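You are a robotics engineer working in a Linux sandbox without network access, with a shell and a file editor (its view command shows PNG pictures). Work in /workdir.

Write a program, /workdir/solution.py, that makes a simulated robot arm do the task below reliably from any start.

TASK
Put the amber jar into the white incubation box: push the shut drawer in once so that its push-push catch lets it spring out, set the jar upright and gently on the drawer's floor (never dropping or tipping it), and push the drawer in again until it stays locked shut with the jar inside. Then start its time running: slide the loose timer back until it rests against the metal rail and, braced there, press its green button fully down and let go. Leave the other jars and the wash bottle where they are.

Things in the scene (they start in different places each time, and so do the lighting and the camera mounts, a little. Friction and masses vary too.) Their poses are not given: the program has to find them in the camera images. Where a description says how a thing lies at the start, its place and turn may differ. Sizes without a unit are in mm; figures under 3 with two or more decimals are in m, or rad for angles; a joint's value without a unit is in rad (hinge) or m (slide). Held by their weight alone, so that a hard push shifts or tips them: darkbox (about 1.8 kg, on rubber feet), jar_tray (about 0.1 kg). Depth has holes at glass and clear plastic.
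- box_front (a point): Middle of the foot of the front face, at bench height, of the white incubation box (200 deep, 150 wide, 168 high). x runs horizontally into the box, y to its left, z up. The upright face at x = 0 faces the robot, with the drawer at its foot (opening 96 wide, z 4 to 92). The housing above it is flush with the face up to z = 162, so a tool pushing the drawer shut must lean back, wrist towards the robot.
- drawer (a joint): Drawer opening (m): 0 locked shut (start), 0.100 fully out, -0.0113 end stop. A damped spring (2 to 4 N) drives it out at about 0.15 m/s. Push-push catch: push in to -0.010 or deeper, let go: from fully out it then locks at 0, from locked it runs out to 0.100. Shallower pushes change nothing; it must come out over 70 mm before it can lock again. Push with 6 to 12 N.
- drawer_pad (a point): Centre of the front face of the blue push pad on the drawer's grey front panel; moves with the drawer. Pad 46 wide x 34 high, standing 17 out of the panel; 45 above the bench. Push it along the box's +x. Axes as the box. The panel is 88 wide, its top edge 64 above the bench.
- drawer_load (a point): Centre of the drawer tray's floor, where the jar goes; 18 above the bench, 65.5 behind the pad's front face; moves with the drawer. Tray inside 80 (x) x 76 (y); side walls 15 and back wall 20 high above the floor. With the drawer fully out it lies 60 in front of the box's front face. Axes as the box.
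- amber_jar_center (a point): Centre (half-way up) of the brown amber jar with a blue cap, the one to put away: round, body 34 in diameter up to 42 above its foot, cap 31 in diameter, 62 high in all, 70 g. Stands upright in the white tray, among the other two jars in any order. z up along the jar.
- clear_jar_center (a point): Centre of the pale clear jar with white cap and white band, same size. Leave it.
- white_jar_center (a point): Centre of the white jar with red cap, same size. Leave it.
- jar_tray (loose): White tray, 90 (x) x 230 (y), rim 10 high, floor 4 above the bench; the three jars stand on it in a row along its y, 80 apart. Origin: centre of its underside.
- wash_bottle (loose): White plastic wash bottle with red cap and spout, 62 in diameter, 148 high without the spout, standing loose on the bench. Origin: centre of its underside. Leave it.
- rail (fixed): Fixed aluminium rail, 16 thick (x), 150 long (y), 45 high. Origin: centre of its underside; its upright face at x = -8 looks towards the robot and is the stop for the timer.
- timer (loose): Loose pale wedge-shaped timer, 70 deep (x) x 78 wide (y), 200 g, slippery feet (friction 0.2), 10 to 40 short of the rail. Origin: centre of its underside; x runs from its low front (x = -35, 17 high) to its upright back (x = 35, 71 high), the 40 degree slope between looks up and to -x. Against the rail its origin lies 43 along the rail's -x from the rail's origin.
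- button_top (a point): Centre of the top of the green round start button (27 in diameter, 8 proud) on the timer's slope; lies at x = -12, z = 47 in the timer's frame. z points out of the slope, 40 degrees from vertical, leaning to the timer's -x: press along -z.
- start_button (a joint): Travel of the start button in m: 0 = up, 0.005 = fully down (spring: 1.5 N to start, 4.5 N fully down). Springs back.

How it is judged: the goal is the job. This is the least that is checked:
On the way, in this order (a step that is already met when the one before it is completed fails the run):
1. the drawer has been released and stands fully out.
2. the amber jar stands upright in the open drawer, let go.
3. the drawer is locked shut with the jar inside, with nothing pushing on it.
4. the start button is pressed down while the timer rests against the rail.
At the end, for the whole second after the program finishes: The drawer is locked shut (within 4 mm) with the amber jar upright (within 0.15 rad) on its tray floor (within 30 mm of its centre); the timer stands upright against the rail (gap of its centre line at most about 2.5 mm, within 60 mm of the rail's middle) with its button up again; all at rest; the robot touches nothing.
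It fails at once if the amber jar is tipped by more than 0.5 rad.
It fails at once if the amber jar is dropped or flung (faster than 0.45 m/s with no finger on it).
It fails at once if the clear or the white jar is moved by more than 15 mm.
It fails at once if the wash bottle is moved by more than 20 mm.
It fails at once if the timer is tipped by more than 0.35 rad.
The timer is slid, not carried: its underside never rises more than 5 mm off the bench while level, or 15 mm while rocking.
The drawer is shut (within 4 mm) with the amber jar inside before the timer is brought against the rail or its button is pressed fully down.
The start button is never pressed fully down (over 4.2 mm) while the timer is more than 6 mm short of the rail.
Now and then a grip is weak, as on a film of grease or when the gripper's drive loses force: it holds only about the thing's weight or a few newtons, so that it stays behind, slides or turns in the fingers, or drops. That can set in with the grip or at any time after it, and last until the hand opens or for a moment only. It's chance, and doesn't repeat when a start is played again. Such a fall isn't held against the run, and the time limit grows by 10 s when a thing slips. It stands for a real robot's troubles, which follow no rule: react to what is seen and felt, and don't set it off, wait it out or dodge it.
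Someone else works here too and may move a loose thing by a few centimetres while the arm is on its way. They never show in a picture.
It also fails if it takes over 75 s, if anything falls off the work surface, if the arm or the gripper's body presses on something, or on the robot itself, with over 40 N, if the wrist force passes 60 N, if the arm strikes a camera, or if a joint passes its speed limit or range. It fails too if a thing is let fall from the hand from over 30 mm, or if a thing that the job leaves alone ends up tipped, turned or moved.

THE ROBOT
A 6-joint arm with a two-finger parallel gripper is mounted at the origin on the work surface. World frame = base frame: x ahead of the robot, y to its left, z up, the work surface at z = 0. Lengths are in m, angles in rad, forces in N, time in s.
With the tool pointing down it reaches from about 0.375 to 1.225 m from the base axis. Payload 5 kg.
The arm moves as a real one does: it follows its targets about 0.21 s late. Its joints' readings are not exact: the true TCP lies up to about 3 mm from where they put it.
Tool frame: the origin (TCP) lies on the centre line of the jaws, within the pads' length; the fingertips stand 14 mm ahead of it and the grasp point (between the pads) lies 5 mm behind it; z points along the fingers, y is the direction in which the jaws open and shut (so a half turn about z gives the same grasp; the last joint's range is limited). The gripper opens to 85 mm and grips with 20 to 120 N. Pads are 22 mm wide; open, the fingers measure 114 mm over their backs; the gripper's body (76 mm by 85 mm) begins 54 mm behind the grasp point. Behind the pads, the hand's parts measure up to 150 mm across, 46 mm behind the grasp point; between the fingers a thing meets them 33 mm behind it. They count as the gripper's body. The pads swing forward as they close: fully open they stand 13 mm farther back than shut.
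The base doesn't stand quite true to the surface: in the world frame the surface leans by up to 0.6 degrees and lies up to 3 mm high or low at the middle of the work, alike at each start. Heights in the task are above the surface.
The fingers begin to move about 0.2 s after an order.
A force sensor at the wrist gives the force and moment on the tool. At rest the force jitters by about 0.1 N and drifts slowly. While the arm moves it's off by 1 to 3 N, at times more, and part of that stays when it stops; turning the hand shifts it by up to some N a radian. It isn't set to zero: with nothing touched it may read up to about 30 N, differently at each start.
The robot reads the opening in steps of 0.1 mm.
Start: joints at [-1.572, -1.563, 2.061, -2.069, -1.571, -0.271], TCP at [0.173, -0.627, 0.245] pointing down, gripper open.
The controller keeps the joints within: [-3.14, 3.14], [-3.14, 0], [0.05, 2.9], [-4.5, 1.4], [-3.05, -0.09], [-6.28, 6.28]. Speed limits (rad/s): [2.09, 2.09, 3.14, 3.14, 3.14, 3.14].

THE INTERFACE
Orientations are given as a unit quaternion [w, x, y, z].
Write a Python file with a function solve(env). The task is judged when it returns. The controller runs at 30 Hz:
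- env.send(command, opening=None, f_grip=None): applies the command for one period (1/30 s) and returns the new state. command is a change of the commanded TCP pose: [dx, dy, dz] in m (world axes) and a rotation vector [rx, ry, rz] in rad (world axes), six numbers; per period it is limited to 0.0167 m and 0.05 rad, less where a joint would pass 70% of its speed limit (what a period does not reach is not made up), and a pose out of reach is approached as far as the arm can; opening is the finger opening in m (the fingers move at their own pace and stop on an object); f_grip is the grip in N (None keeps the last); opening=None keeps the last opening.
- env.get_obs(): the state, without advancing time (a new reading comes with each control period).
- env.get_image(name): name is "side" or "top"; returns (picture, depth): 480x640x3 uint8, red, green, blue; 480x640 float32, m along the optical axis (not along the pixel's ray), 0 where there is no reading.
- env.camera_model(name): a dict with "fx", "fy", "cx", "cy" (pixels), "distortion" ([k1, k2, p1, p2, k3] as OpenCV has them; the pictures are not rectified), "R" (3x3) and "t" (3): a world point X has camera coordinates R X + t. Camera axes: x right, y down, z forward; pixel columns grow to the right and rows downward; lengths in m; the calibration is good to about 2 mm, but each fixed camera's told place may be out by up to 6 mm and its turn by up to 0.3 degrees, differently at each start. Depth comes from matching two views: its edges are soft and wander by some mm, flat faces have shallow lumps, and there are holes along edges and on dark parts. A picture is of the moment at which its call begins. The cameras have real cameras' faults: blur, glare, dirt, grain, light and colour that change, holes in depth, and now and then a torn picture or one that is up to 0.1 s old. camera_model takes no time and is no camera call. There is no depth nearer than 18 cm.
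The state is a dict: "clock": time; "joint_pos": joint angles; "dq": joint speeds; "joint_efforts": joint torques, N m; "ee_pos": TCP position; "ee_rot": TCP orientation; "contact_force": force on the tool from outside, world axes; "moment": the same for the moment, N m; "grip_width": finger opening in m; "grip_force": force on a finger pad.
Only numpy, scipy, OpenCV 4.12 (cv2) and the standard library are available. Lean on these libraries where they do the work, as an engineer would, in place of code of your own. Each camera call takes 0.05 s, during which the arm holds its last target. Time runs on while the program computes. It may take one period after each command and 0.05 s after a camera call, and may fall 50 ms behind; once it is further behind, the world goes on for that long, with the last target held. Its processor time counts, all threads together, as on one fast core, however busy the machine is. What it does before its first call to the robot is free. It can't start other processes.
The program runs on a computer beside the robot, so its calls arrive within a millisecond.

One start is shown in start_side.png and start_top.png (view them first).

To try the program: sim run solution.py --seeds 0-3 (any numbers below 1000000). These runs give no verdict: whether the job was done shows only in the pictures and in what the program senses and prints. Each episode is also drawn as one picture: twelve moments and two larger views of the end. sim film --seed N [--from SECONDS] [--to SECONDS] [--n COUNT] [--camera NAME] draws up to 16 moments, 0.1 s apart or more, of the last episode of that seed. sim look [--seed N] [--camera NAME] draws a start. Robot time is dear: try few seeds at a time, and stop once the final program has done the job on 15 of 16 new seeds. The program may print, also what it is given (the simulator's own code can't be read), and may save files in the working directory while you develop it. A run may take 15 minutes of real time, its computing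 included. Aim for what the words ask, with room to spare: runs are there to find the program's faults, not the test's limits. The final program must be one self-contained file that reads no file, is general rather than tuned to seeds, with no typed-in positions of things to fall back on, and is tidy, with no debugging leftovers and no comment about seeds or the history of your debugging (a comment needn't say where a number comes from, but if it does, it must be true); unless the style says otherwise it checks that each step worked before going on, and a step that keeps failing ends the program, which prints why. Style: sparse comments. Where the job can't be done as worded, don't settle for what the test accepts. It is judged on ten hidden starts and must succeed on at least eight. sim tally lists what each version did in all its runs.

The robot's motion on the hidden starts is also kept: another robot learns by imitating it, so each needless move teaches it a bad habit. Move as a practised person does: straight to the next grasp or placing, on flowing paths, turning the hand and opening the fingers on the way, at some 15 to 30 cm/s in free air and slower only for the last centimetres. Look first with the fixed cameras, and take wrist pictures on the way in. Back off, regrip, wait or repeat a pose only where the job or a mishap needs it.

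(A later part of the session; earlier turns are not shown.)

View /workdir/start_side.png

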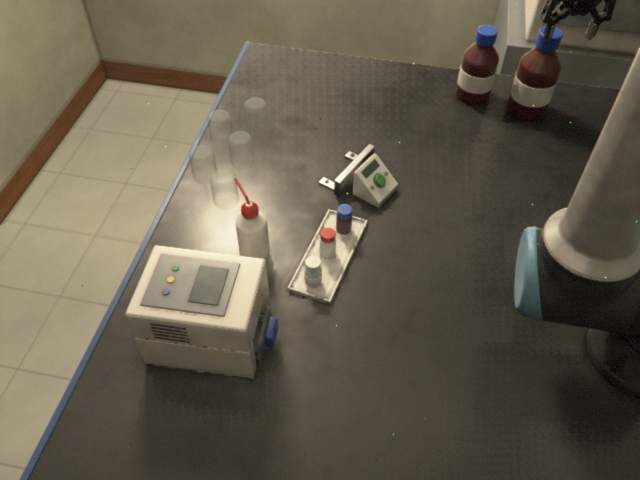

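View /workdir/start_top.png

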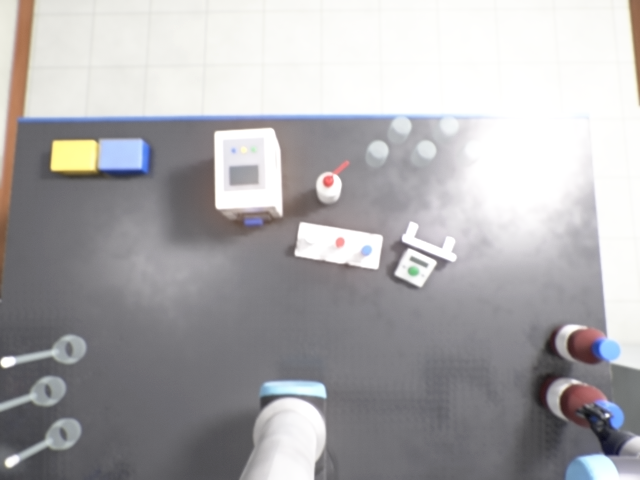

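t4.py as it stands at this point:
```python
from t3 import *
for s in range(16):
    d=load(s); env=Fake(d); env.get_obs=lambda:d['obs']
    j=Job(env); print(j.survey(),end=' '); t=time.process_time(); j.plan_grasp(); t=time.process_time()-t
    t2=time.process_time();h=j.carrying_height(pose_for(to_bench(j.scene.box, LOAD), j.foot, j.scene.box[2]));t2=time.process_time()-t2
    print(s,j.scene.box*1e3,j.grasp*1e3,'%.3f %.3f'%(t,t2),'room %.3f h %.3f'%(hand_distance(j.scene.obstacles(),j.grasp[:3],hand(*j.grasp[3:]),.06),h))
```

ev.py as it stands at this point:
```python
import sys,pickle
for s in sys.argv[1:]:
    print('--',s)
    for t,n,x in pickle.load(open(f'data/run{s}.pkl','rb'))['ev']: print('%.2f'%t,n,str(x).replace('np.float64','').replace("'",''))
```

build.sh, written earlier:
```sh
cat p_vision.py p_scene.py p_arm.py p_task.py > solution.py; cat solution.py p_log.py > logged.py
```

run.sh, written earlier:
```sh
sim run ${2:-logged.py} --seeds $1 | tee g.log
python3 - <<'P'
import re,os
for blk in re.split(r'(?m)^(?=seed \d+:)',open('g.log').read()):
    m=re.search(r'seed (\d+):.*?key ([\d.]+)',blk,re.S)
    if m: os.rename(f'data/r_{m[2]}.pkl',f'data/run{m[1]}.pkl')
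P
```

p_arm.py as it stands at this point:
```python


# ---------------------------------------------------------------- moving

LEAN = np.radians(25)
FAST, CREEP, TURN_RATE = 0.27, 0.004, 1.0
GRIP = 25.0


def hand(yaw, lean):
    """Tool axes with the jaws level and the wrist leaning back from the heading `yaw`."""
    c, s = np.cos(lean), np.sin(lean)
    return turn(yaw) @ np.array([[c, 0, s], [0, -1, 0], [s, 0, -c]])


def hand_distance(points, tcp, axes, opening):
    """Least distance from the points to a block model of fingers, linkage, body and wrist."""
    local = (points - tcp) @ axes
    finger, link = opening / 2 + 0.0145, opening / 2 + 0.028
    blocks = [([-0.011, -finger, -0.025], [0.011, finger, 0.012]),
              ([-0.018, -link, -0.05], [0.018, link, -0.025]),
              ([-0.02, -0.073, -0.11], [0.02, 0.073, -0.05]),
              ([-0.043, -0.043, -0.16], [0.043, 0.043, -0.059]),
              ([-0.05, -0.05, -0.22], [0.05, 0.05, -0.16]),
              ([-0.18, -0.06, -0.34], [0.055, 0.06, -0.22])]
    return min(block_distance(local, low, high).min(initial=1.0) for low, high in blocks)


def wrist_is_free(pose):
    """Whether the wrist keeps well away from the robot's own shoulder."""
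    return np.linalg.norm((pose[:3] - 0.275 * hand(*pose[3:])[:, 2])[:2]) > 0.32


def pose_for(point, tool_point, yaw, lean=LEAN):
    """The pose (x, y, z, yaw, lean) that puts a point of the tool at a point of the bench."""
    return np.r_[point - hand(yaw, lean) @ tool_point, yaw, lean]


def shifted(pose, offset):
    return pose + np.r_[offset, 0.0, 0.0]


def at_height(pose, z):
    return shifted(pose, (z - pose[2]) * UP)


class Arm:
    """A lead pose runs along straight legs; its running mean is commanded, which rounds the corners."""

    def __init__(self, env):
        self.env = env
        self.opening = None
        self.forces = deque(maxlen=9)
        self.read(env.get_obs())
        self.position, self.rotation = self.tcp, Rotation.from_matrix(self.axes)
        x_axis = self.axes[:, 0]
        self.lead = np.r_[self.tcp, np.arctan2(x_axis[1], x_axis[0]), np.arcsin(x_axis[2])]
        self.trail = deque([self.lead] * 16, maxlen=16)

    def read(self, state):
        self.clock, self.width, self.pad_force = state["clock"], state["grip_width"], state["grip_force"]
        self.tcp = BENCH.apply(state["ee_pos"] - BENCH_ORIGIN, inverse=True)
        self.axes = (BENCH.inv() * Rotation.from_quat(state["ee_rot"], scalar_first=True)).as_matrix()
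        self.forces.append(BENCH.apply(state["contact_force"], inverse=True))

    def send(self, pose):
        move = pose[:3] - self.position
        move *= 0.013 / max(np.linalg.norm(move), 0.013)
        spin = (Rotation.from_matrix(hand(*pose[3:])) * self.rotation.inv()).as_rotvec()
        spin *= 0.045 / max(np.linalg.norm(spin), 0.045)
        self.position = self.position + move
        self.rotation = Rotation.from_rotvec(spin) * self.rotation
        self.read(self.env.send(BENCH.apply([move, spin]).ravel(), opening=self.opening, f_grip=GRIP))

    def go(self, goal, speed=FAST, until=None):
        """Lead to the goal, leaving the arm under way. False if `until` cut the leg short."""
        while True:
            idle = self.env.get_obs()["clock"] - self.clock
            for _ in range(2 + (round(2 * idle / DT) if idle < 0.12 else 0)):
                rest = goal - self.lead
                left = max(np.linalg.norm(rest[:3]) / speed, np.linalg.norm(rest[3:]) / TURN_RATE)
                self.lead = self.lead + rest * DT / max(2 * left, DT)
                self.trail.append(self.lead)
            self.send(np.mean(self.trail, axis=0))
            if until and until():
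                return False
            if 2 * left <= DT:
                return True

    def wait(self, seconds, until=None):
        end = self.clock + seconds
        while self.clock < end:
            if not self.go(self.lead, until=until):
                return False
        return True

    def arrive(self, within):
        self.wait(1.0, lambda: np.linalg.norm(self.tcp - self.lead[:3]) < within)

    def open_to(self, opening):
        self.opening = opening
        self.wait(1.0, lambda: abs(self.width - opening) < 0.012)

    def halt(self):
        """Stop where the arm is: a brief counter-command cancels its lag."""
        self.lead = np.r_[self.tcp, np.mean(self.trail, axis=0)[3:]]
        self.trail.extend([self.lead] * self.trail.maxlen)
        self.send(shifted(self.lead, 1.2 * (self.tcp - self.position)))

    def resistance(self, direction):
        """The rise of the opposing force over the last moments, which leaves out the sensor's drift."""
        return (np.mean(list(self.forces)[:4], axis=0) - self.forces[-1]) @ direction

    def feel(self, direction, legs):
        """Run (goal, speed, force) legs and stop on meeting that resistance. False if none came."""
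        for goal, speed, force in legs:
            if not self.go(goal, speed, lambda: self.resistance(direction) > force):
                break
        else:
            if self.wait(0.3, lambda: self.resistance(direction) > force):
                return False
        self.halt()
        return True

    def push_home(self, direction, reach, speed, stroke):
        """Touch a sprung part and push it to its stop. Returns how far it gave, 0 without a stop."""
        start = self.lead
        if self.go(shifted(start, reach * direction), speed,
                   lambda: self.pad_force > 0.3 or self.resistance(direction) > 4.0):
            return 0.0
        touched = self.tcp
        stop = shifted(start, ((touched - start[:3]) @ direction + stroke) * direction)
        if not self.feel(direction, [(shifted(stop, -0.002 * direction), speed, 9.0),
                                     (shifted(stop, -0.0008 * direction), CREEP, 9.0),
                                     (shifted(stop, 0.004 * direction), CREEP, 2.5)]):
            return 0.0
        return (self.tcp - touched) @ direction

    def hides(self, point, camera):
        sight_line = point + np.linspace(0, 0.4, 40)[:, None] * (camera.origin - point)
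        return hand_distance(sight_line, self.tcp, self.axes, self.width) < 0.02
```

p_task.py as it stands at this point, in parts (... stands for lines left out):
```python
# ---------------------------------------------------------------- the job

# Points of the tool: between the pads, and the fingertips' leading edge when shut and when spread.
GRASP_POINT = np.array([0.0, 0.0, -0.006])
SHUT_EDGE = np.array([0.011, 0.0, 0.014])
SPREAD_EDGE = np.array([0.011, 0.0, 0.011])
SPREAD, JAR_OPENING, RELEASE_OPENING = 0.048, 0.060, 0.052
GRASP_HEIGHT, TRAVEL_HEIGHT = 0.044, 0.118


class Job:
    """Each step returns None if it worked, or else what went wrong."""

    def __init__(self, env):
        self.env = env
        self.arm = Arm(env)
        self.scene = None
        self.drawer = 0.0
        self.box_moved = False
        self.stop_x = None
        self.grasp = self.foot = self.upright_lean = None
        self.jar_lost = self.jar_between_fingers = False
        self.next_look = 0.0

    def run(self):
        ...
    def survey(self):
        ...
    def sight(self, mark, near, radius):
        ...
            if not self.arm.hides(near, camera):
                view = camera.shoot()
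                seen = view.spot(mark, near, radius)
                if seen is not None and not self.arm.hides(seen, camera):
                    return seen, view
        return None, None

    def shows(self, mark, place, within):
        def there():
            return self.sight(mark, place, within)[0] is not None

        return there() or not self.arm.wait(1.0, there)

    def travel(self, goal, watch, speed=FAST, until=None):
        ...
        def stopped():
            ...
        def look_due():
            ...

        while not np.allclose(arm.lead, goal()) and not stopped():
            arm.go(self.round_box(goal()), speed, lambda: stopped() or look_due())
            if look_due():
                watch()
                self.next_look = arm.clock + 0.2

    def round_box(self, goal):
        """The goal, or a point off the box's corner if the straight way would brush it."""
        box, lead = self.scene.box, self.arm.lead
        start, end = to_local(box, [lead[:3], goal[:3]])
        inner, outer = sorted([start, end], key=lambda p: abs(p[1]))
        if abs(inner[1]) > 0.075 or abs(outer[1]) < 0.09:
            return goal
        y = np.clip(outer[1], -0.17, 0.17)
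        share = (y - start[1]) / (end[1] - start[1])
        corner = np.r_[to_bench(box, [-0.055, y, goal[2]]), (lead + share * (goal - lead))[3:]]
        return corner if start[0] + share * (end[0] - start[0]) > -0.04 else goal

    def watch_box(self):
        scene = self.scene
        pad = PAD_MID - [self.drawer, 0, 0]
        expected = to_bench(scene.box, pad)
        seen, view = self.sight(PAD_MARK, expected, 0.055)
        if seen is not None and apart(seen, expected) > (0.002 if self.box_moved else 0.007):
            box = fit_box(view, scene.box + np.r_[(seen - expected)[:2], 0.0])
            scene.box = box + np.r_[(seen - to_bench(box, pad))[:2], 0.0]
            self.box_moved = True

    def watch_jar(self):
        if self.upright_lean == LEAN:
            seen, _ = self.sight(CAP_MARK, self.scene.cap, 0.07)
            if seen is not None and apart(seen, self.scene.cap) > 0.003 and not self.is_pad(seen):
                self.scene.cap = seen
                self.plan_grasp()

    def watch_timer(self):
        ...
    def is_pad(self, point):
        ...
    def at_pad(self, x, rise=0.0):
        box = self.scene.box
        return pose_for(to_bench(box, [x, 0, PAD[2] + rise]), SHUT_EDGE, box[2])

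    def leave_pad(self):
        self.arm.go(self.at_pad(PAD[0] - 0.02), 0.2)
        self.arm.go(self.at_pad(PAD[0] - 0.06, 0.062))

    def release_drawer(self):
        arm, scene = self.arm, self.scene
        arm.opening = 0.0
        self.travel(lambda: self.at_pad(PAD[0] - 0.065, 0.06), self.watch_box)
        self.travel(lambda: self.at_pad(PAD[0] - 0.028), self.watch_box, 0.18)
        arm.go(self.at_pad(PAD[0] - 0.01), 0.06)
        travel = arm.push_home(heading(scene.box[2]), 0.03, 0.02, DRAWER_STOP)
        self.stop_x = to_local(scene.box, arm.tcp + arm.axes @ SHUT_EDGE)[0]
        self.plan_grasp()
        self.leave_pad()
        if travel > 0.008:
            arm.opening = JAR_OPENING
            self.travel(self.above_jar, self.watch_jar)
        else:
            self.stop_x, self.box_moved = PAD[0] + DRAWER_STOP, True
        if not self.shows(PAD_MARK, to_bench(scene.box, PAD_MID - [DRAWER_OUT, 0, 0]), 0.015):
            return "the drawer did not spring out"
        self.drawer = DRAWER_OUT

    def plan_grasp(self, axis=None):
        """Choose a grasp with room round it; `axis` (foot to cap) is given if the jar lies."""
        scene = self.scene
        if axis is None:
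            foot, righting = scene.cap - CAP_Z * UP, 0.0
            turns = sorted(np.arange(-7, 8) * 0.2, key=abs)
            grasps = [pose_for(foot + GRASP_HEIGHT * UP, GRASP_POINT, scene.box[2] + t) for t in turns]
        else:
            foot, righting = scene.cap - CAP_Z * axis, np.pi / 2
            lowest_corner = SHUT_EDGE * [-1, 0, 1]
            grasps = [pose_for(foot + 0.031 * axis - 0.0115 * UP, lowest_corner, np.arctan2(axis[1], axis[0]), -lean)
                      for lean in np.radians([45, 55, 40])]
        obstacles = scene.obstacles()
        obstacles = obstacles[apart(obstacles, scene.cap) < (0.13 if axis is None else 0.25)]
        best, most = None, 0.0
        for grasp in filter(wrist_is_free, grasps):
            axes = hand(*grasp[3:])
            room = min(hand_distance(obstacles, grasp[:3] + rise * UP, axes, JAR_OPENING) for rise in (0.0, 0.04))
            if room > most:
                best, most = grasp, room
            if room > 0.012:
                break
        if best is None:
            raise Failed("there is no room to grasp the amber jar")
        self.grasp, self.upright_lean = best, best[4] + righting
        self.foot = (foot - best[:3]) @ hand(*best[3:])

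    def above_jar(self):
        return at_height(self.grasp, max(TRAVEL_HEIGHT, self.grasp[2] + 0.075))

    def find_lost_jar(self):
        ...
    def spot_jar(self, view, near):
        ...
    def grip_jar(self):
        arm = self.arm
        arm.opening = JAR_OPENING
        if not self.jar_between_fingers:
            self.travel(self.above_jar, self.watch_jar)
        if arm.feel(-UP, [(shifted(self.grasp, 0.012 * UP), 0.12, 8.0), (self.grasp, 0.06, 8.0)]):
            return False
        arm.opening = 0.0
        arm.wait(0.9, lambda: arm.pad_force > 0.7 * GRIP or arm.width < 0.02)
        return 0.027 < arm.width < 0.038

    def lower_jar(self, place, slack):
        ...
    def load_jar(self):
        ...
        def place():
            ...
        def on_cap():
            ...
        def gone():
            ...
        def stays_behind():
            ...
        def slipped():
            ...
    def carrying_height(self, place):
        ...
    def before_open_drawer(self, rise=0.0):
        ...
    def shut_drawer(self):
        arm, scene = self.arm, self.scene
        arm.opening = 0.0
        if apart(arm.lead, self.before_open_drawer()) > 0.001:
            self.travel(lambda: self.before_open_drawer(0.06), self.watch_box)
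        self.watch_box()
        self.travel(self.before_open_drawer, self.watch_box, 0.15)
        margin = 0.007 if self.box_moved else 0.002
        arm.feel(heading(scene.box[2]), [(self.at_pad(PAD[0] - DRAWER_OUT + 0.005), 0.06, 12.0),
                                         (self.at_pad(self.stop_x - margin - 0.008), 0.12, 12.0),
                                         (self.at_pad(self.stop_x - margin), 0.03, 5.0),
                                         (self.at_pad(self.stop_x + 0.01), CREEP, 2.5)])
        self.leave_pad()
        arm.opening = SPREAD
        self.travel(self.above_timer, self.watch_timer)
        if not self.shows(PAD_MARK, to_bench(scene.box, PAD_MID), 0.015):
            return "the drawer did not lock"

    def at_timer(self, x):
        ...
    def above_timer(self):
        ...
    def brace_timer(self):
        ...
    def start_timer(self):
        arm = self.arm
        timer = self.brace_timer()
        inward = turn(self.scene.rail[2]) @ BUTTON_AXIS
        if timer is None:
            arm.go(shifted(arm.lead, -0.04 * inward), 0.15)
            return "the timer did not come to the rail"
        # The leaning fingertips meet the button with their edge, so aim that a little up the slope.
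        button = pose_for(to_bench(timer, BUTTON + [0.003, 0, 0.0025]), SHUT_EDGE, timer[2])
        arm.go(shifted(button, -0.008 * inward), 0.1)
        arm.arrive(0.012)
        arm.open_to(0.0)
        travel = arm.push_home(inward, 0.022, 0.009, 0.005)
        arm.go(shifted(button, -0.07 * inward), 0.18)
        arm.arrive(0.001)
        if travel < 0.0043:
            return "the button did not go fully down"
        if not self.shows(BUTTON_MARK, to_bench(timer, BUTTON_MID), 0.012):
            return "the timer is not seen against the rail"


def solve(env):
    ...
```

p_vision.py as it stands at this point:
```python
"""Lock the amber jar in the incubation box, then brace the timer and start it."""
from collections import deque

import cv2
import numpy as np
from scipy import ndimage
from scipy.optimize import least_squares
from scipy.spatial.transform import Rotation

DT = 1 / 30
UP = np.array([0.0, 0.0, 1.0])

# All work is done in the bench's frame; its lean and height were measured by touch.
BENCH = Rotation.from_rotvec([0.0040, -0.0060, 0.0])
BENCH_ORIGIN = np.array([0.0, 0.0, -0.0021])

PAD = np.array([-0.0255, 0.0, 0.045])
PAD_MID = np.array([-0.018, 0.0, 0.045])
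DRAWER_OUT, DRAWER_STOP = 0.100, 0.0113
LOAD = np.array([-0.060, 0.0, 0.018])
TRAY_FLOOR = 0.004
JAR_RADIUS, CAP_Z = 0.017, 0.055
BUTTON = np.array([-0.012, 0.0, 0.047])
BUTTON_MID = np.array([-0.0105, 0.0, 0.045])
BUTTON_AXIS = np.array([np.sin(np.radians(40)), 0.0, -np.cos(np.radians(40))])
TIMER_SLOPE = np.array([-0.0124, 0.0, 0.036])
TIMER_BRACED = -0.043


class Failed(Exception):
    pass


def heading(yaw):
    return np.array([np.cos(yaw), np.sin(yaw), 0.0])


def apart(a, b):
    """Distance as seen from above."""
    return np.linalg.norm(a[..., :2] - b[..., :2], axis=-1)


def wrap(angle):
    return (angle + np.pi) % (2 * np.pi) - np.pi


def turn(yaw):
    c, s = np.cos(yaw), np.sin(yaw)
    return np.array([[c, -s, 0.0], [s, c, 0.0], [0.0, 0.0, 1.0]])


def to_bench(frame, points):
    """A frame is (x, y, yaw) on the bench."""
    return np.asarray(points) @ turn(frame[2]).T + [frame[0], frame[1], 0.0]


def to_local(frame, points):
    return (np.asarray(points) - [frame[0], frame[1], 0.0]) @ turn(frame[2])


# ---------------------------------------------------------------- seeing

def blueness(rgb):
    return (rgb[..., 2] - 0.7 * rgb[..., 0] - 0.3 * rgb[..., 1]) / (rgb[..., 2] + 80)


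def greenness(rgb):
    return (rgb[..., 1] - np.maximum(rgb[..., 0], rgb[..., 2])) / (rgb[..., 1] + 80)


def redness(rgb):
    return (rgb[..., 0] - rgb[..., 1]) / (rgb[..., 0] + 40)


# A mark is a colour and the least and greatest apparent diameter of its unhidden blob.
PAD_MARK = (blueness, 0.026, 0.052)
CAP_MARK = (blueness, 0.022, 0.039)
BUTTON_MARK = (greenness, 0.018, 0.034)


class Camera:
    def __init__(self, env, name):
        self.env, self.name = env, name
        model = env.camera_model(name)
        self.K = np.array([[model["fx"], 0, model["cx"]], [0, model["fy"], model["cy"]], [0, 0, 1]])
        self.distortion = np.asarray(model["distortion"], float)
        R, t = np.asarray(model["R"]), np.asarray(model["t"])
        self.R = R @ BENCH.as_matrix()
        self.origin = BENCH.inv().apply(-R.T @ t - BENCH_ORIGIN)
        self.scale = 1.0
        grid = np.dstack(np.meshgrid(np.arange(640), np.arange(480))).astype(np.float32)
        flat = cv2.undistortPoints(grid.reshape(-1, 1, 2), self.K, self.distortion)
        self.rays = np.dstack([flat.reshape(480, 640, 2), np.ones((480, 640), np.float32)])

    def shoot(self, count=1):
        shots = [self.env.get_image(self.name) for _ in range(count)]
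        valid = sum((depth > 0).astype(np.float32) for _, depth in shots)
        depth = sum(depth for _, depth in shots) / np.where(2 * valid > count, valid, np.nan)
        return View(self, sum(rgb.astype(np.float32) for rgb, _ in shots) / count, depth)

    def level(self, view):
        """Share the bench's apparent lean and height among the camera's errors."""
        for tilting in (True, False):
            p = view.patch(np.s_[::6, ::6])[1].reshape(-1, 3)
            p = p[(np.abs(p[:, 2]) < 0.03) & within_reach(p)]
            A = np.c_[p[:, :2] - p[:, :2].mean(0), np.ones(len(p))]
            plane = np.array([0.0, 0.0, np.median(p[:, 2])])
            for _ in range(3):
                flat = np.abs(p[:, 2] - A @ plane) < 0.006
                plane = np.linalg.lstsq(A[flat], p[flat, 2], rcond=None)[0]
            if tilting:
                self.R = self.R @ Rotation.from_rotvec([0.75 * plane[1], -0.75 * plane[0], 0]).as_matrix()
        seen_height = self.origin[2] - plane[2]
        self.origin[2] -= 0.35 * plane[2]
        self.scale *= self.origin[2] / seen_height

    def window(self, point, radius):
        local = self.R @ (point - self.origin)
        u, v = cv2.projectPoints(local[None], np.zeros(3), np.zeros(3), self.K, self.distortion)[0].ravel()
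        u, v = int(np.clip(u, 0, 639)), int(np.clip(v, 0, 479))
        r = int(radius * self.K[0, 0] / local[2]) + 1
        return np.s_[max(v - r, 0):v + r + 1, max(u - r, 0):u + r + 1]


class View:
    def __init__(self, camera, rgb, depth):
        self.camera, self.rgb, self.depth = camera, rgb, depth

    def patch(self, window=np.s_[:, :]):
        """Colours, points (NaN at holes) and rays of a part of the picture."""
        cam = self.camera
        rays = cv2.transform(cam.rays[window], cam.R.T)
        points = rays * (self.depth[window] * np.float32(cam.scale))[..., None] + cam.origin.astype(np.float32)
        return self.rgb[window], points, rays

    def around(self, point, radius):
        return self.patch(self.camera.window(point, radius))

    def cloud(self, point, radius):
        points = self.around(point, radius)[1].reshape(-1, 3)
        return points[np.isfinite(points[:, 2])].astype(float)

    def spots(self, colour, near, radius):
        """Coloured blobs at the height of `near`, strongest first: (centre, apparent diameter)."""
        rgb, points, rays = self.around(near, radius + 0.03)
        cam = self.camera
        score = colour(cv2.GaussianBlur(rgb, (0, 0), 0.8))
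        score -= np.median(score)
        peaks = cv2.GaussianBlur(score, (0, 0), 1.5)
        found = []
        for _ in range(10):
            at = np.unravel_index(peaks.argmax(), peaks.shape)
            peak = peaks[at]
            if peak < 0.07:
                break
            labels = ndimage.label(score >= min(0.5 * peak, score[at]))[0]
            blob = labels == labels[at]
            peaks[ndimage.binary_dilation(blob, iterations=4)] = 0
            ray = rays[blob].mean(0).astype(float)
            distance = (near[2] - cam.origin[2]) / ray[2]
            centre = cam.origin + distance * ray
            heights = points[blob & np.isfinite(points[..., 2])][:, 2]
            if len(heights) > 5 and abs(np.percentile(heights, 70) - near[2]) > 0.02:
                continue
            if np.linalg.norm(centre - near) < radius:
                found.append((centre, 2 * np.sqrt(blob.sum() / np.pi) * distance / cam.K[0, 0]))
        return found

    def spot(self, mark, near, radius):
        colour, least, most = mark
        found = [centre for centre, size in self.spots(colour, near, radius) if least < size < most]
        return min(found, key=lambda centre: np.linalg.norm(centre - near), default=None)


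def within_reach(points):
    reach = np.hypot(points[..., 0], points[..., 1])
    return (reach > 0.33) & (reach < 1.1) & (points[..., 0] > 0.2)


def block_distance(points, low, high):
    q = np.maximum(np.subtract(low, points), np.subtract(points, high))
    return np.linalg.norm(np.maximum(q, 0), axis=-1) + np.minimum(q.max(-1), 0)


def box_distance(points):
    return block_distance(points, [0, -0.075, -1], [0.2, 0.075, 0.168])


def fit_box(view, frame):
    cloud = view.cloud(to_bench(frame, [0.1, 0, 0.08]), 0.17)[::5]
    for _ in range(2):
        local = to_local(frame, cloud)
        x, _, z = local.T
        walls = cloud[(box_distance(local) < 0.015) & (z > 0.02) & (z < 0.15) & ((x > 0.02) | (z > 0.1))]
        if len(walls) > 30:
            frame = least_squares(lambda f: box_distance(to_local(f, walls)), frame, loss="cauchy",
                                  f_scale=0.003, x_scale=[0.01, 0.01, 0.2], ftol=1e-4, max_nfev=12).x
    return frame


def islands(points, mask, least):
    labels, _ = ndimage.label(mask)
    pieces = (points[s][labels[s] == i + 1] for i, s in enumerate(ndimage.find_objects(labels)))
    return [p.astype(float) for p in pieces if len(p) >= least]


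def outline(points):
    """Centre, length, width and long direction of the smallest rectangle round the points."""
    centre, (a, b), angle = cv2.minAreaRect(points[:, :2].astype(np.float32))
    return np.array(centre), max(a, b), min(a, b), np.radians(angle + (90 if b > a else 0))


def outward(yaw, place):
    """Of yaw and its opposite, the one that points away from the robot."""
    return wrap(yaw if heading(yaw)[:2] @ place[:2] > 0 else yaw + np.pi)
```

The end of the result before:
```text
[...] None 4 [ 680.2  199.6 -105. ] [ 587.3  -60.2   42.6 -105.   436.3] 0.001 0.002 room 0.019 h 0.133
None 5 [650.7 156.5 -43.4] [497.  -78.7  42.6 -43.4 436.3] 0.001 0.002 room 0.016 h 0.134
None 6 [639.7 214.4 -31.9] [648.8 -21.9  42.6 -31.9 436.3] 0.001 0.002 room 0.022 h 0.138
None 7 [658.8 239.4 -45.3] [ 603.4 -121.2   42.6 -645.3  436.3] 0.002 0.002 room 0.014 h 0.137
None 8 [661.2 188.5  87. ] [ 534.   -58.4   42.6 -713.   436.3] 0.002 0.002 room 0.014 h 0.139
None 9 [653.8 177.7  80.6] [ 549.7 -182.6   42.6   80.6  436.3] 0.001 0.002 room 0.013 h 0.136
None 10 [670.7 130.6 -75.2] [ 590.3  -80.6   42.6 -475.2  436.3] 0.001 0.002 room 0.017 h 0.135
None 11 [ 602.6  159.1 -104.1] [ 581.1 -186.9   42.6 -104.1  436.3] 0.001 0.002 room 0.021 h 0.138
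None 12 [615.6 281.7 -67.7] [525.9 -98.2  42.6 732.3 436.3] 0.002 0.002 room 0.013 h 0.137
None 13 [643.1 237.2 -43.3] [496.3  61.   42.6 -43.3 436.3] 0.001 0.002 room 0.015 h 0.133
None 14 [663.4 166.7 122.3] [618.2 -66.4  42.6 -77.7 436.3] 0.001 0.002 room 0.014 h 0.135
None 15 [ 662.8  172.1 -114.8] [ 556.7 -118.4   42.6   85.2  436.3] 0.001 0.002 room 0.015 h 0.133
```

```bash
cd /workdir; python3 - <<'E'
s=open('p_arm.py').read()
s=s.replace("finger, link = opening / 2 + 0.0145, opening / 2 + 0.028","finger, root, link = opening / 2 + np.array([0.0145, 0.022, 0.032])")
s=s.replace("              ([-0.018, -link, -0.05], [0.018, link, -0.025]),\n","              ([-0.015, -root, -0.036], [0.015, root, -0.025]),\n              ([-0.018, -link, -0.05], [0.018, link, -0.036]),\n")
open('p_arm.py','w').write(s)
s=open('p_task.py').read()
a=s.index("        best, most = None, 0.0");b=s.index("        self.grasp, self.upright_lean = best")
s=s[:a]+'''
        def merit(grasp):
            axes = hand(*grasp[3:])
            room = min(hand_distance(obstacles, grasp[:3] + rise * UP, axes, JAR_OPENING) for rise in (0.0, 0.04))
            return room > 0 and wrist_is_free(grasp), min(room, 0.015) - 0.008 * np.abs(grasp - grasps[0])[3:].sum()

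        best = max(grasps, key=merit)
        if not merit(best)[0]:
            raise Failed("there is no room to grasp the amber jar")
'''+s[b:]
s=s.replace("0.044, 0.118","0.045, 0.118")
open('p_task.py','w').write(s)
E
sh build.sh; python3 t4.py; sh run.sh 2-3; python3 ev.py 2 3
```

```text
None 0 [ 629.3  163.5 -122.7] [ 659.6 -173.    43.6 -122.7  436.3] 0.004 0.002 room 0.014 h 0.139
None 1 [645.3 178.2 129. ] [ 555.3 -159.1   43.6 -271.   436.3] 0.004 0.002 room 0.017 h 0.140
None 2 [ 636.2  138.9 -103.2] [633.1  -7.9  43.6 696.8 436.3] 0.007 0.002 room 0.013 h 0.139
None 3 [611.  210.   44.3] [ 578.3 -139.5   43.6 -155.7  436.3] 0.005 0.002 room 0.016 h 0.135
None 4 [ 680.2  199.6 -105. ] [ 587.3  -60.2   43.6 -105.   436.3] 0.003 0.002 room 0.024 h 0.134
None 5 [650.7 156.5 -43.4] [497.  -78.7  43.6 -43.4 436.3] 0.004 0.002 room 0.016 h 0.135
None 6 [639.7 214.4 -31.9] [648.8 -21.9  43.6 -31.9 436.3] 0.005 0.002 room 0.025 h 0.139
None 7 [658.8 239.4 -45.3] [ 603.9 -119.3   43.6  154.7  436.3] 0.005 0.002 room 0.016 h 0.138
None 8 [661.2 188.5  87. ] [534.6 -56.5  43.6  87.  436.3] 0.004 0.002 room 0.015 h 0.140
None 9 [653.8 177.7  80.6] [ 549.7 -182.6   43.6   80.6  436.3] 0.004 0.002 room 0.018 h 0.137
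None 10 [670.7 130.6 -75.2] [590.6 -79.1  43.6 124.8 436.3] 0.004 0.002 room 0.015 h 0.136
None 11 [ 602.6  159.1 -104.1] [ 581.1 -186.9   43.6 -104.1  436.3] 0.004 0.002 room 0.023 h 0.139
None 12 [615.6 281.7 -67.7] [ 526.5 -100.1   43.6  -67.7  436.3] 0.004 0.002 room 0.012 h 0.138
None 13 [643.1 237.2 -43.3] [496.3  61.   43.6 -43.3 436.3] 0.003 0.002 room 0.017 h 0.134
None 14 [663.4 166.7 122.3] [618.2 -65.8  43.6 122.3 436.3] 0.005 0.002 room 0.015 h 0.136
None 15 [ 662.8  172.1 -114.8] [ 556.7 -118.9   43.6 -114.8  436.3] 0.005 0.002 room 0.016 h 0.134
seed 2: ran (24.16 s, 0.46 s of it while the program computed)
  peaks (forces smoothed over 0.04 s; joint_speed as a share of its limit): {'wrist_N': 11.58, 'joint_speed': 0.5}; upsets: ['darkbox was moved 19 mm at 4.1 s']
  printed:
    9.6 s: the drawer did not spring out
    14.4 s: the drawer did not spring out
    18.1 s: the drawer did not spring out
    21.8 s: the drawer did not spring out
    Stopped: release_drawer keeps failing: the drawer did not spring out
    key 0.094979
seed 3: ran (30.22 s, 0.24 s of it while the program computed)
  peaks (forces smoothed over 0.04 s; joint_speed as a share of its limit): {'wrist_N': 13.33, 'joint_speed': 0.38}; upsets: ['darkbox was moved 25 mm at 3.6 s']
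  printed:
    The jar is locked in the box and the timer is started.
    key 0.074217
seed 2 drawn, picture: /workdir/pics/film_21_2.png
seed 3 drawn, picture: /workdir/pics/film_21_3.png
2 run
-- 2
2.97 sight (pad, 0.055, (side, [-0.2, -0.3]), dist, 306)
3.18 sight (pad, 0.055, (side, [-0.2, -0.4]), dist, 256)
3.40 sight (pad, 0.055, (side, [-0.1, -0.4]), dist, 205)
3.62 sight (pad, 0.055, (side, [-0.0, -0.1]), dist, 157)
3.83 sight (pad, 0.055, (side, [-0.1, -0.1]), dist, 119)
7.18 feel (True, rel last goal, -2.4, F, (5.4))
7.18 push_home 12.9
7.18 plan_grasp ([633.0, -7.9, 43.6, 702.4, 436.3], [636.3, 138.7, -97.6], stop, 12.4)
7.75 sight (cap, 0.07, (side, [-0.2, 0.4]), dist, 165)
7.97 sight (cap, 0.07, (side, [-0.1, 0.3]), dist, 178)
8.18 sight (cap, 0.07, (side, [-0.1, 0.3]), dist, 166)
8.40 sight (cap, 0.07, (side, [-0.2, 0.4]), dist, 135)
8.58 sight (pad, 0.015, None, dist, 131)
8.67 sight (pad, 0.015, None, dist, 149)
8.80 sight (pad, 0.015, None, dist, 174)
8.93 sight (pad, 0.015, None, dist, 190)
9.07 sight (pad, 0.015, None, dist, 200)
9.20 sight (pad, 0.015, None, dist, 205)
9.33 sight (pad, 0.015, None, dist, 206)
9.47 sight (pad, 0.015, None, dist, 207)
9.60 sight (pad, 0.015, None, dist, 207)
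9.73 sight (pad, 0.055, None, dist, 165)
9.93 sight (pad, 0.055, None, dist, 163)
10.13 sight (pad, 0.055, None, dist, 159)
10.33 sight (pad, 0.055, None, dist, 146)
10.53 sight (pad, 0.055, None, dist, 127)
10.73 sight (pad, 0.055, None, dist, 112)
10.93 sight (pad, 0.055, None, dist, 104)
12.87 push_home 0.0
12.87 plan_grasp ([633.0, -7.9, 43.6, 702.4, 436.3], [636.3, 138.7, -97.6], stop, 4.6)
13.37 sight (pad, 0.015, None, dist, 66)
13.40 sight (pad, 0.015, None, dist, 63)
13.43 sight (pad, 0.015, None, dist, 60)
13.47 sight (pad, 0.015, None, dist, 59)
13.50 sight (pad, 0.015, None, dist, 58)
13.53 sight (pad, 0.015, None, dist, 59)
13.57 sight (pad, 0.015, None, dist, 60)
13.60 sight (pad, 0.015, None, dist, 62)
13.63 sight (pad, 0.015, None, dist, 64)
13.67 sight (pad, 0.015, None, dist, 66)
13.70 sight (pad, 0.015, None, dist, 68)
13.73 sight (pad, 0.015, None, dist, 69)
13.77 sight (pad, 0.015, None, dist, 70)
13.80 sight (pad, 0.015, None, dist, 71)
13.83 sight (pad, 0.015, None, dist, 71)
13.87 sight (pad, 0.015, None, dist, 72)
13.90 sight (pad, 0.015, None, dist, 72)
13.93 sight (pad, 0.015, None, dist, 72)
13.97 sight (pad, 0.015, None, dist, 72)
14.00 sight (pad, 0.015, None, dist, 73)
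14.03 sight (pad, 0.015, None, dist, 73)
14.07 sight (pad, 0.015, None, dist, 73)
14.10 sight (pad, 0.015, None, dist, 73)
14.13 sight (pad, 0.015, None, dist, 73)
14.17 sight (pad, 0.015, None, dist, 73)
14.20 sight (pad, 0.015, None, dist, 73)
14.23 sight (pad, 0.015, None, dist, 73)
14.27 sight (pad, 0.015, None, dist, 73)
14.30 sight (pad, 0.015, None, dist, 73)
14.33 sight (pad, 0.015, None, dist, 73)
14.37 sight (pad, 0.015, None, dist, 73)
14.40 sight (pad, 0.055, None, dist, 107)
14.60 sight (pad, 0.055, None, dist, 107)
14.80 sight (pad, 0.055, None, dist, 97)
16.60 push_home 0.0
16.60 plan_grasp ([633.0, -7.9, 43.6, 702.4, 436.3], [636.3, 138.7, -97.6], stop, 4.6)
17.10 sight (pad, 0.015, None, dist, 66)
17.13 sight (pad, 0.015, None, dist, 63)
17.17 sight (pad, 0.015, None, dist, 60)
17.20 sight (pad, 0.015, None, dist, 59)
17.23 sight (pad, 0.015, None, dist, 58)
17.27 sight (pad, 0.015, None, dist, 59)
17.30 sight (pad, 0.015, None, dist, 60)
17.33 sight (pad, 0.015, None, dist, 62)
17.37 sight (pad, 0.015, None, dist, 64)
17.40 sight (pad, 0.015, None, dist, 66)
17.43 sight (pad, 0.015, None, dist, 68)
17.47 sight (pad, 0.015, None, dist, 69)
17.50 sight (pad, 0.015, None, dist, 70)
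17.53 sight (pad, 0.015, None, dist, 71)
17.57 sight (pad, 0.015, None, dist, 71)
17.60 sight (pad, 0.015, None, dist, 72)
17.63 sight (pad, 0.015, None, dist, 72)
17.67 sight (pad, 0.015, None, dist, 72)
17.70 sight (pad, 0.015, None, dist, 72)
17.73 sight (pad, 0.015, None, dist, 73)
17.77 sight (pad, 0.015, None, dist, 73)
17.80 sight (pad, 0.015, None, dist, 73)
17.83 sight (pad, 0.015, None, dist, 73)
17.87 sight (pad, 0.015, None, dist, 73)
17.90 sight (pad, 0.015, None, dist, 73)
17.93 sight (pad, 0.015, None, dist, 73)
17.97 sight (pad, 0.015, None, dist, 73)
18.00 sight (pad, 0.015, None, dist, 73)
18.03 sight (pad, 0.015, None, dist, 73)
18.07 sight (pad, 0.015, None, dist, 73)
18.10 sight (pad, 0.015, None, dist, 73)
18.13 sight (pad, 0.055, None, dist, 107)
18.33 sight (pad, 0.055, None, dist, 107)
18.53 sight (pad, 0.055, None, dist, 97)
20.33 push_home 0.0
20.33 plan_grasp ([633.0, -7.9, 43.6, 702.4, 436.3], [636.3, 138.7, -97.6], stop, 4.6)
20.83 sight (pad, 0.015, None, dist, 66)
20.87 sight (pad, 0.015, None, dist, 63)
20.90 sight (pad, 0.015, None, dist, 60)
20.93 sight (pad, 0.015, None, dist, 59)
20.97 sight (pad, 0.015, None, dist, 58)
21.00 sight (pad, 0.015, None, dist, 59)
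21.03 sight (pad, 0.015, None, dist, 60)
21.07 sight (pad, 0.015, None, dist, 62)
21.10 sight (pad, 0.015, None, dist, 64)
21.13 sight (pad, 0.015, None, dist, 66)
21.17 sight (pad, 0.015, None, dist, 68)
21.20 sight (pad, 0.015, None, dist, 69)
21.23 sight (pad, 0.015, None, dist, 70)
21.27 sight (pad, 0.015, None, dist, 71)
21.30 sight (pad, 0.015, None, dist, 71)
21.33 sight (pad, 0.015, None, dist, 72)
21.37 sight (pad, 0.015, None, dist, 72)
21.40 sight (pad, 0.015, None, dist, 72)
21.43 sight (pad, 0.015, None, dist, 72)
21.47 sight (pad, 0.015, None, dist, 73)
21.50 sight (pad, 0.015, None, dist, 73)
21.53 sight (pad, 0.015, None, dist, 73)
21.57 sight (pad, 0.015, None, dist, 73)
21.60 sight (pad, 0.015, None, dist, 73)
21.63 sight (pad, 0.015, None, dist, 73)
21.67 sight (pad, 0.015, None, dist, 73)
21.70 sight (pad, 0.015, None, dist, 73)
21.73 sight (pad, 0.015, None, dist, 73)
21.77 sight (pad, 0.015, None, dist, 73)
21.80 sight (pad, 0.015, None, dist, 73)
21.83 sight (pad, 0.015, None, dist, 73)
-- 3
3.12 sight (pad, 0.055, (side, [0.4, -0.2]), dist, 308)
3.34 sight (pad, 0.055, (side, [0.2, 0.3]), dist, 257)
3.56 sight (pad, 0.055, (side, [0.2, 0.0]), dist, 206)
3.77 sight (pad, 0.055, (side, [-12.5, 20.1]), dist, 158)
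3.99 sight (pad, 0.055, (side, [-0.1, 0.1]), dist, 114)
6.74 feel (True, rel last goal, -2.2, F, (5.3))
6.74 push_home 13.1
6.74 plan_grasp ([578.5, -139.8, 43.6, -166.0, 436.3], [598.7, 229.6, 34.0], stop, -0.7)
8.01 sight (cap, 0.07, (side, [0.4, -0.2]), dist, 251)
8.22 sight (cap, 0.07, (top, [-0.7, 0.2]), dist, 200)
8.44 sight (cap, 0.07, (top, [-0.7, 0.2]), dist, 146)
8.62 sight (pad, 0.015, (side, [0.7, -0.5]), dist, 302)
9.68 feel (False, rel last goal, -4.4, F, (-0.0))
10.07 carrying_height 135.3
11.38 sight (pad, 0.055, (side, [0.6, -0.6]), dist, 275)
11.59 sight (pad, 0.055, (side, [0.6, -0.3]), dist, 227)
11.81 sight (pad, 0.055, (side, [0.7, -0.4]), dist, 179)
13.96 feel (True, rel last goal, -7.6, F, (6.1))
15.39 sight (cap, 0.024, (side, [0.7, 1.2]), dist, 102)
15.39 sight (pad, 0.055, (side, [0.7, -0.3]), dist, 65)
19.09 feel (True, rel last goal, -10.0, F, (5.6))
20.96 sight (btn, 0.09, (side, [-0.4, 0.2]), dist, 276)
21.18 sight (btn, 0.09, (side, [-0.4, 0.2]), dist, 226)
21.39 sight (btn, 0.09, (top, [0.3, 0.1]), dist, 174)
21.54 sight (pad, 0.015, (side, [-0.0, -0.6]), dist, 459)
21.62 sight (btn, 0.09, (top, [0.5, -0.0]), dist, 124)
21.84 sight (btn, 0.09, (top, [0.3, 0.1]), dist, 92)
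22.06 sight (btn, 0.09, None, dist, 64)
24.36 feel (True, rel last goal, -13.4, F, (7.5))
27.69 feel (True, rel last goal, -3.7, F, (7.8))
27.69 push_home 5.3
28.69 sight (btn, 0.012, (side, [1.3, -0.2]), dist, 88)
```

```bash
cd /workdir; cat > ed.py <<'E'
class F:
    def __init__(s,p): s.p=p; s.s=open(p).read()
    def r(s,a,b):
        assert s.s.count(a)==1,(s.s.count(a),a); s.s=s.s.replace(a,b); s.w()
    def between(s,a,b,t):
        i=s.s.index(a); j=s.s.index(b,i); s.s=s.s[:i]+t+s.s[j:]; s.w()
    def w(s): open(s.p,'w').write(s.s)
E
python3 - <<'E'
from ed import F
f=F('p_arm.py'); f.r("self.width) < 0.02\n","self.width) < 0.013\n")
f=F('p_vision.py')
f.r('''def islands(''','''def lid_agrees(view, frame):
    local = to_local(frame, view.cloud(to_bench(frame, [0.1, 0, 0.165]), 0.16)[::7])
    lid = local[block_distance(local, [-0.05, -0.12, 0.153], [0.25, 0.12, 0.18]) < 0]
    return len(lid) > 100 and np.all(np.abs(np.percentile(lid, [10, 90], axis=0).mean(0)[:2] - [0.1, 0]) < 0.015)


def islands(''')
f=F('p_task.py')
f.between("    def shows(","    def round_box(",'''    def confirm(self, check):
        return check() or not self.arm.wait(1.0, check)

    def shows(self, mark, place, within):
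        return self.confirm(lambda: self.sight(mark, place, within)[0] is not None)

    def travel(self, goal, watch, speed=FAST, until=None):
        """Go to goal(), which `watch` keeps up to date over the last stretch."""
        arm = self.arm

        def stopped():
            return until is not None and until()

        def look_due():
            return arm.clock >= self.next_look and apart(arm.tcp, goal()) < 0.22

        while not np.allclose(arm.lead, goal()) and not stopped():
            aim = goal()
            arm.go(self.round_box(aim), speed, lambda: stopped() or look_due())
            if look_due():
                watch()
                self.next_look = arm.clock + 0.2
                if apart(goal(), aim) > 0.008 and np.linalg.norm(arm.tcp - aim[:3]) < 0.05:
                    arm.halt()

''')
f.between("    def watch_box(","    def watch_jar(",'''    def drawer_stands_at(self, opening):
        """Whether the drawer is seen at this opening; follows the box if it was moved."""
        scene = self.scene
        pad = PAD_MID - [opening, 0, 0]
        expected = to_bench(scene.box, pad)
        seen, view = self.sight(PAD_MARK, expected, 0.06)
        if seen is None:
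            return False
        if apart(seen, expected) > (0.0025 if self.box_moved else 0.006):
            box = fit_box(view, scene.box + np.r_[(seen - expected)[:2], 0.0])
            box[:2] += (seen - to_bench(box, pad))[:2]
            if not lid_agrees(view, box):
                return apart(seen, expected) < 0.01
            scene.box, self.box_moved = box, True
        self.drawer = opening
        return True

    def watch_box(self):
        self.drawer_stands_at(self.drawer)

''')
f.between("    def release_drawer(","    def plan_grasp(",'''    def release_drawer(self):
        arm, scene = self.arm, self.scene
        arm.opening = 0.0
        self.travel(lambda: self.at_pad(PAD[0] - 0.075, 0.06), self.watch_box)
        self.travel(lambda: self.at_pad(PAD[0] - 0.042), self.watch_box, 0.18)
        self.travel(lambda: self.at_pad(PAD[0] - 0.008), self.watch_box, 0.06)
        stroke = arm.push_home(heading(scene.box[2]), 0.05, 0.02, DRAWER_STOP + 0.001)
        if stroke > 0.008:
            self.stop_x = to_local(scene.box, arm.tcp + arm.axes @ SHUT_EDGE)[0]
        self.stop_felt_at = scene.box if stroke > 0.008 else None
        self.plan_grasp()
        self.leave_pad()
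        arm.opening = JAR_OPENING
        self.travel(self.above_jar, self.watch_jar)
        if not self.confirm(lambda: self.drawer_stands_at(DRAWER_OUT)):
            return "the drawer did not spring out"

''')
f.r('''        if stroke > 0.008:
            self.stop_x = to_local(scene.box, arm.tcp + arm.axes @ SHUT_EDGE)[0]
        self.stop_felt_at = scene.box if stroke > 0.008 else None
''','''        self.felt_stop = to_local(scene.box, arm.tcp + arm.axes @ SHUT_EDGE)[0] if stroke > 0.008 else None
''')
f.r("        self.stop_x = None\n","        self.felt_stop = None\n")
f.r("scene.box, self.box_moved = box, True","scene.box, self.box_moved, self.felt_stop = box, True, None")
f.r("        margin = 0.007 if self.box_moved else 0.002\n","        stop, margin = (PAD[0] + DRAWER_STOP, 0.007) if self.felt_stop is None else (self.felt_stop, 0.002)\n")
f.s=f.s.replace("self.stop_x","stop")
f.r("        if not self.shows(PAD_MARK, to_bench(scene.box, PAD_MID), 0.015):","        if not self.confirm(lambda: self.drawer_stands_at(0.0)):")
f.r('''            axes = hand(*grasp[3:])
            room = min(hand_distance(obstacles, grasp[:3] + rise * UP, axes, JAR_OPENING) for rise in (0.0, 0.04))
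''','''            room = min(hand_distance(obstacles, backed_off(grasp, rise)[:3], hand(*grasp[3:]), JAR_OPENING)
                       for rise in (0.0, 0.03))
''')
f.r("        return at_height(self.grasp, max(TRAVEL_HEIGHT, self.grasp[2] + 0.075))","        return backed_off(self.grasp, max(TRAVEL_HEIGHT - self.grasp[2], 0.075))")
f.r('''

class Job:''','''

def backed_off(grasp, rise):
    """A pose on the slanting way in to a grasp, which keeps the jar in view."""
    return shifted(grasp, rise * (UP - 0.6 * np.sign(grasp[4]) * heading(grasp[3])))


class Job:''')
f.r('''            self.travel(self.above_jar, self.watch_jar)
        if arm.feel(-UP, [(shifted(self.grasp, 0.012 * UP), 0.12, 8.0), (self.grasp, 0.06, 8.0)]):
''','''            self.travel(self.above_jar, self.watch_jar)
            self.travel(lambda: backed_off(self.grasp, 0.035), self.watch_jar, 0.14)
        if arm.feel(-UP, [(self.grasp, 0.08, 8.0)]):
''')
f.r("        travel = arm.push_home(inward","        stroke = arm.push_home(inward"); f.r("if travel < 0.0043","if stroke < 0.0043")
E
sh build.sh; sh run.sh 2; cp g.log g0.log; sh run.sh 4-5;  python3 ev.py 2 4 5
```

```text
seed 2: stopped at 6.54 s: the program stopped with an error, or used up its computing time (6.54 s, 0.06 s of it while the program computed)
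  peaks (forces smoothed over 0.04 s; joint_speed as a share of its limit): {'wrist_N': 12.08, 'joint_speed': 0.36}; upsets: ['darkbox was moved 19 mm at 4.1 s']
  printed:
    Traceback (most recent call last):
      File "/workdir/logged.py", line 864, in solve
        try: _solve(e)
             ~~~~~~^^^
      File "/workdir/logged.py", line 832, in solve
        job.run()
        ~~~~~~~^^
      File "/workdir/logged.py", line 508, in run
        trouble = step()
      File "/workdir/logged.py", line 620, in release_drawer
        self.plan_grasp()
        ~~~~~~~~~~~~~~~^^
      File "/workdir/logged.py", line 852, in g
        r=f(self,*a,**k); arm=getattr(self,'arm',self); EV.append((arm.clock,name,fmt(self,r,*a))); return r
                                                                                  ~~~^^^^^^^^^^^
      File "/workdir/logged.py", line 858, in <lambda>
        _spy(Job,'plan_grasp',lambda s,r,*a:(mm(s.grasp),mm(s.scene.box),'stop',mm(s.stop_x-PAD[0]-DRAWER_STOP)))
                                                                                   ^^^^^^^^
    AttributeError: 'Job' object has no attribute 'stop_x'
    key 0.094979
seed 2 drawn, picture: /workdir/pics/film_22_2.png
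1 run
seed 4: stopped at 6.90 s: the program stopped with an error, or used up its computing time (6.9 s, 0.2 s of it while the program computed)
  peaks (forces smoothed over 0.04 s; joint_speed as a share of its limit): {'wrist_N': 12.54, 'joint_speed': 0.35}
  printed:
    Traceback (most recent call last):
      File "/workdir/logged.py", line 864, in solve
        try: _solve(e)
             ~~~~~~^^^
      File "/workdir/logged.py", line 832, in solve
        job.run()
        ~~~~~~~^^
      File "/workdir/logged.py", line 508, in run
        trouble = step()
      File "/workdir/logged.py", line 620, in release_drawer
        self.plan_grasp()
        ~~~~~~~~~~~~~~~^^
      File "/workdir/logged.py", line 852, in g
        r=f(self,*a,**k); arm=getattr(self,'arm',self); EV.append((arm.clock,name,fmt(self,r,*a))); return r
                                                                                  ~~~^^^^^^^^^^^
      File "/workdir/logged.py", line 858, in <lambda>
        _spy(Job,'plan_grasp',lambda s,r,*a:(mm(s.grasp),mm(s.scene.box),'stop',mm(s.stop_x-PAD[0]-DRAWER_STOP)))
                                                                                   ^^^^^^^^
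    AttributeError: 'Job' object has no attribute 'stop_x'
    key 0.074115
seed 5: stopped at 6.76 s: the program stopped with an error, or used up its computing time (6.76 s, 0.19 s of it while the program computed)
  peaks (forces smoothed over 0.04 s; joint_speed as a share of its limit): {'wrist_N': 11.5, 'joint_speed': 0.34}
  printed:
    Traceback (most recent call last):
      File "/workdir/logged.py", line 864, in solve
        try: _solve(e)
             ~~~~~~^^^
      File "/workdir/logged.py", line 832, in solve
        job.run()
        ~~~~~~~^^
      File "/workdir/logged.py", line 508, in run
        trouble = step()
      File "/workdir/logged.py", line 620, in release_drawer
        self.plan_grasp()
        ~~~~~~~~~~~~~~~^^
      File "/workdir/logged.py", line 852, in g
        r=f(self,*a,**k); arm=getattr(self,'arm',self); EV.append((arm.clock,name,fmt(self,r,*a))); return r
                                                                                  ~~~^^^^^^^^^^^
      File "/workdir/logged.py", line 858, in <lambda>
        _spy(Job,'plan_grasp',lambda s,r,*a:(mm(s.grasp),mm(s.scene.box),'stop',mm(s.stop_x-PAD[0]-DRAWER_STOP)))
                                                                                   ^^^^^^^^
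    AttributeError: 'Job' object has no attribute 'stop_x'
    key 0.073712
seed 4 drawn, picture: /workdir/pics/film_24_4.png
seed 5 drawn, picture: /workdir/pics/film_24_5.png
2 run
-- 2
3.00 sight (pad, 0.06, (side, [0.0, -0.3]), dist, 283)
3.22 sight (pad, 0.06, (side, [0.0, -0.3]), dist, 234)
3.43 sight (pad, 0.06, (side, [0.1, -0.1]), dist, 186)
3.65 sight (pad, 0.06, (side, [0.2, -0.1]), dist, 143)
3.87 sight (pad, 0.06, (side, [0.1, -0.1]), dist, 113)
4.08 sight (pad, 0.06, (side, [17.0, -8.8]), dist, 84)
4.30 sight (pad, 0.06, (side, [-0.1, 0.2]), dist, 83)
4.52 sight (pad, 0.06, (side, [-0.0, 0.2]), dist, 70)
4.73 sight (pad, 0.06, (side, [-0.2, 0.3]), dist, 57)
6.48 feel (True, rel last goal, -3.7, F, (5.0))
6.48 push_home 12.6
-- 4
3.33 sight (pad, 0.06, (side, [-1.5, 0.4]), dist, 285)
3.54 sight (pad, 0.06, (side, [-1.3, 3.7]), dist, 236)
3.76 sight (pad, 0.06, (side, [-0.7, 1.2]), dist, 187)
3.98 sight (pad, 0.06, (side, [-0.4, 2.7]), dist, 145)
4.19 sight (pad, 0.06, (side, [-1.8, 3.0]), dist, 113)
4.41 sight (pad, 0.06, (side, [-0.8, 3.3]), dist, 84)
4.62 sight (pad, 0.06, (side, [-0.2, 1.7]), dist, 65)
4.84 sight (pad, 0.06, (side, [-0.8, 2.1]), dist, 52)
6.76 feel (True, rel last goal, -3.5, F, (5.5))
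6.76 push_home 12.8
-- 5
3.12 sight (pad, 0.06, (side, [0.8, 1.5]), dist, 286)
3.33 sight (pad, 0.06, (side, [0.9, 1.5]), dist, 237)
3.55 sight (pad, 0.06, (side, [0.9, 1.6]), dist, 188)
3.77 sight (pad, 0.06, (side, [0.8, 1.5]), dist, 145)
3.98 sight (pad, 0.06, (side, [0.9, 1.4]), dist, 113)
4.20 sight (pad, 0.06, (side, [0.9, 1.4]), dist, 84)
4.42 sight (pad, 0.06, (side, [0.8, 1.6]), dist, 65)
4.63 sight (pad, 0.06, (side, [0.8, 1.6]), dist, 52)
6.62 feel (True, rel last goal, -3.3, F, (4.5))
6.62 push_home 13.0
```

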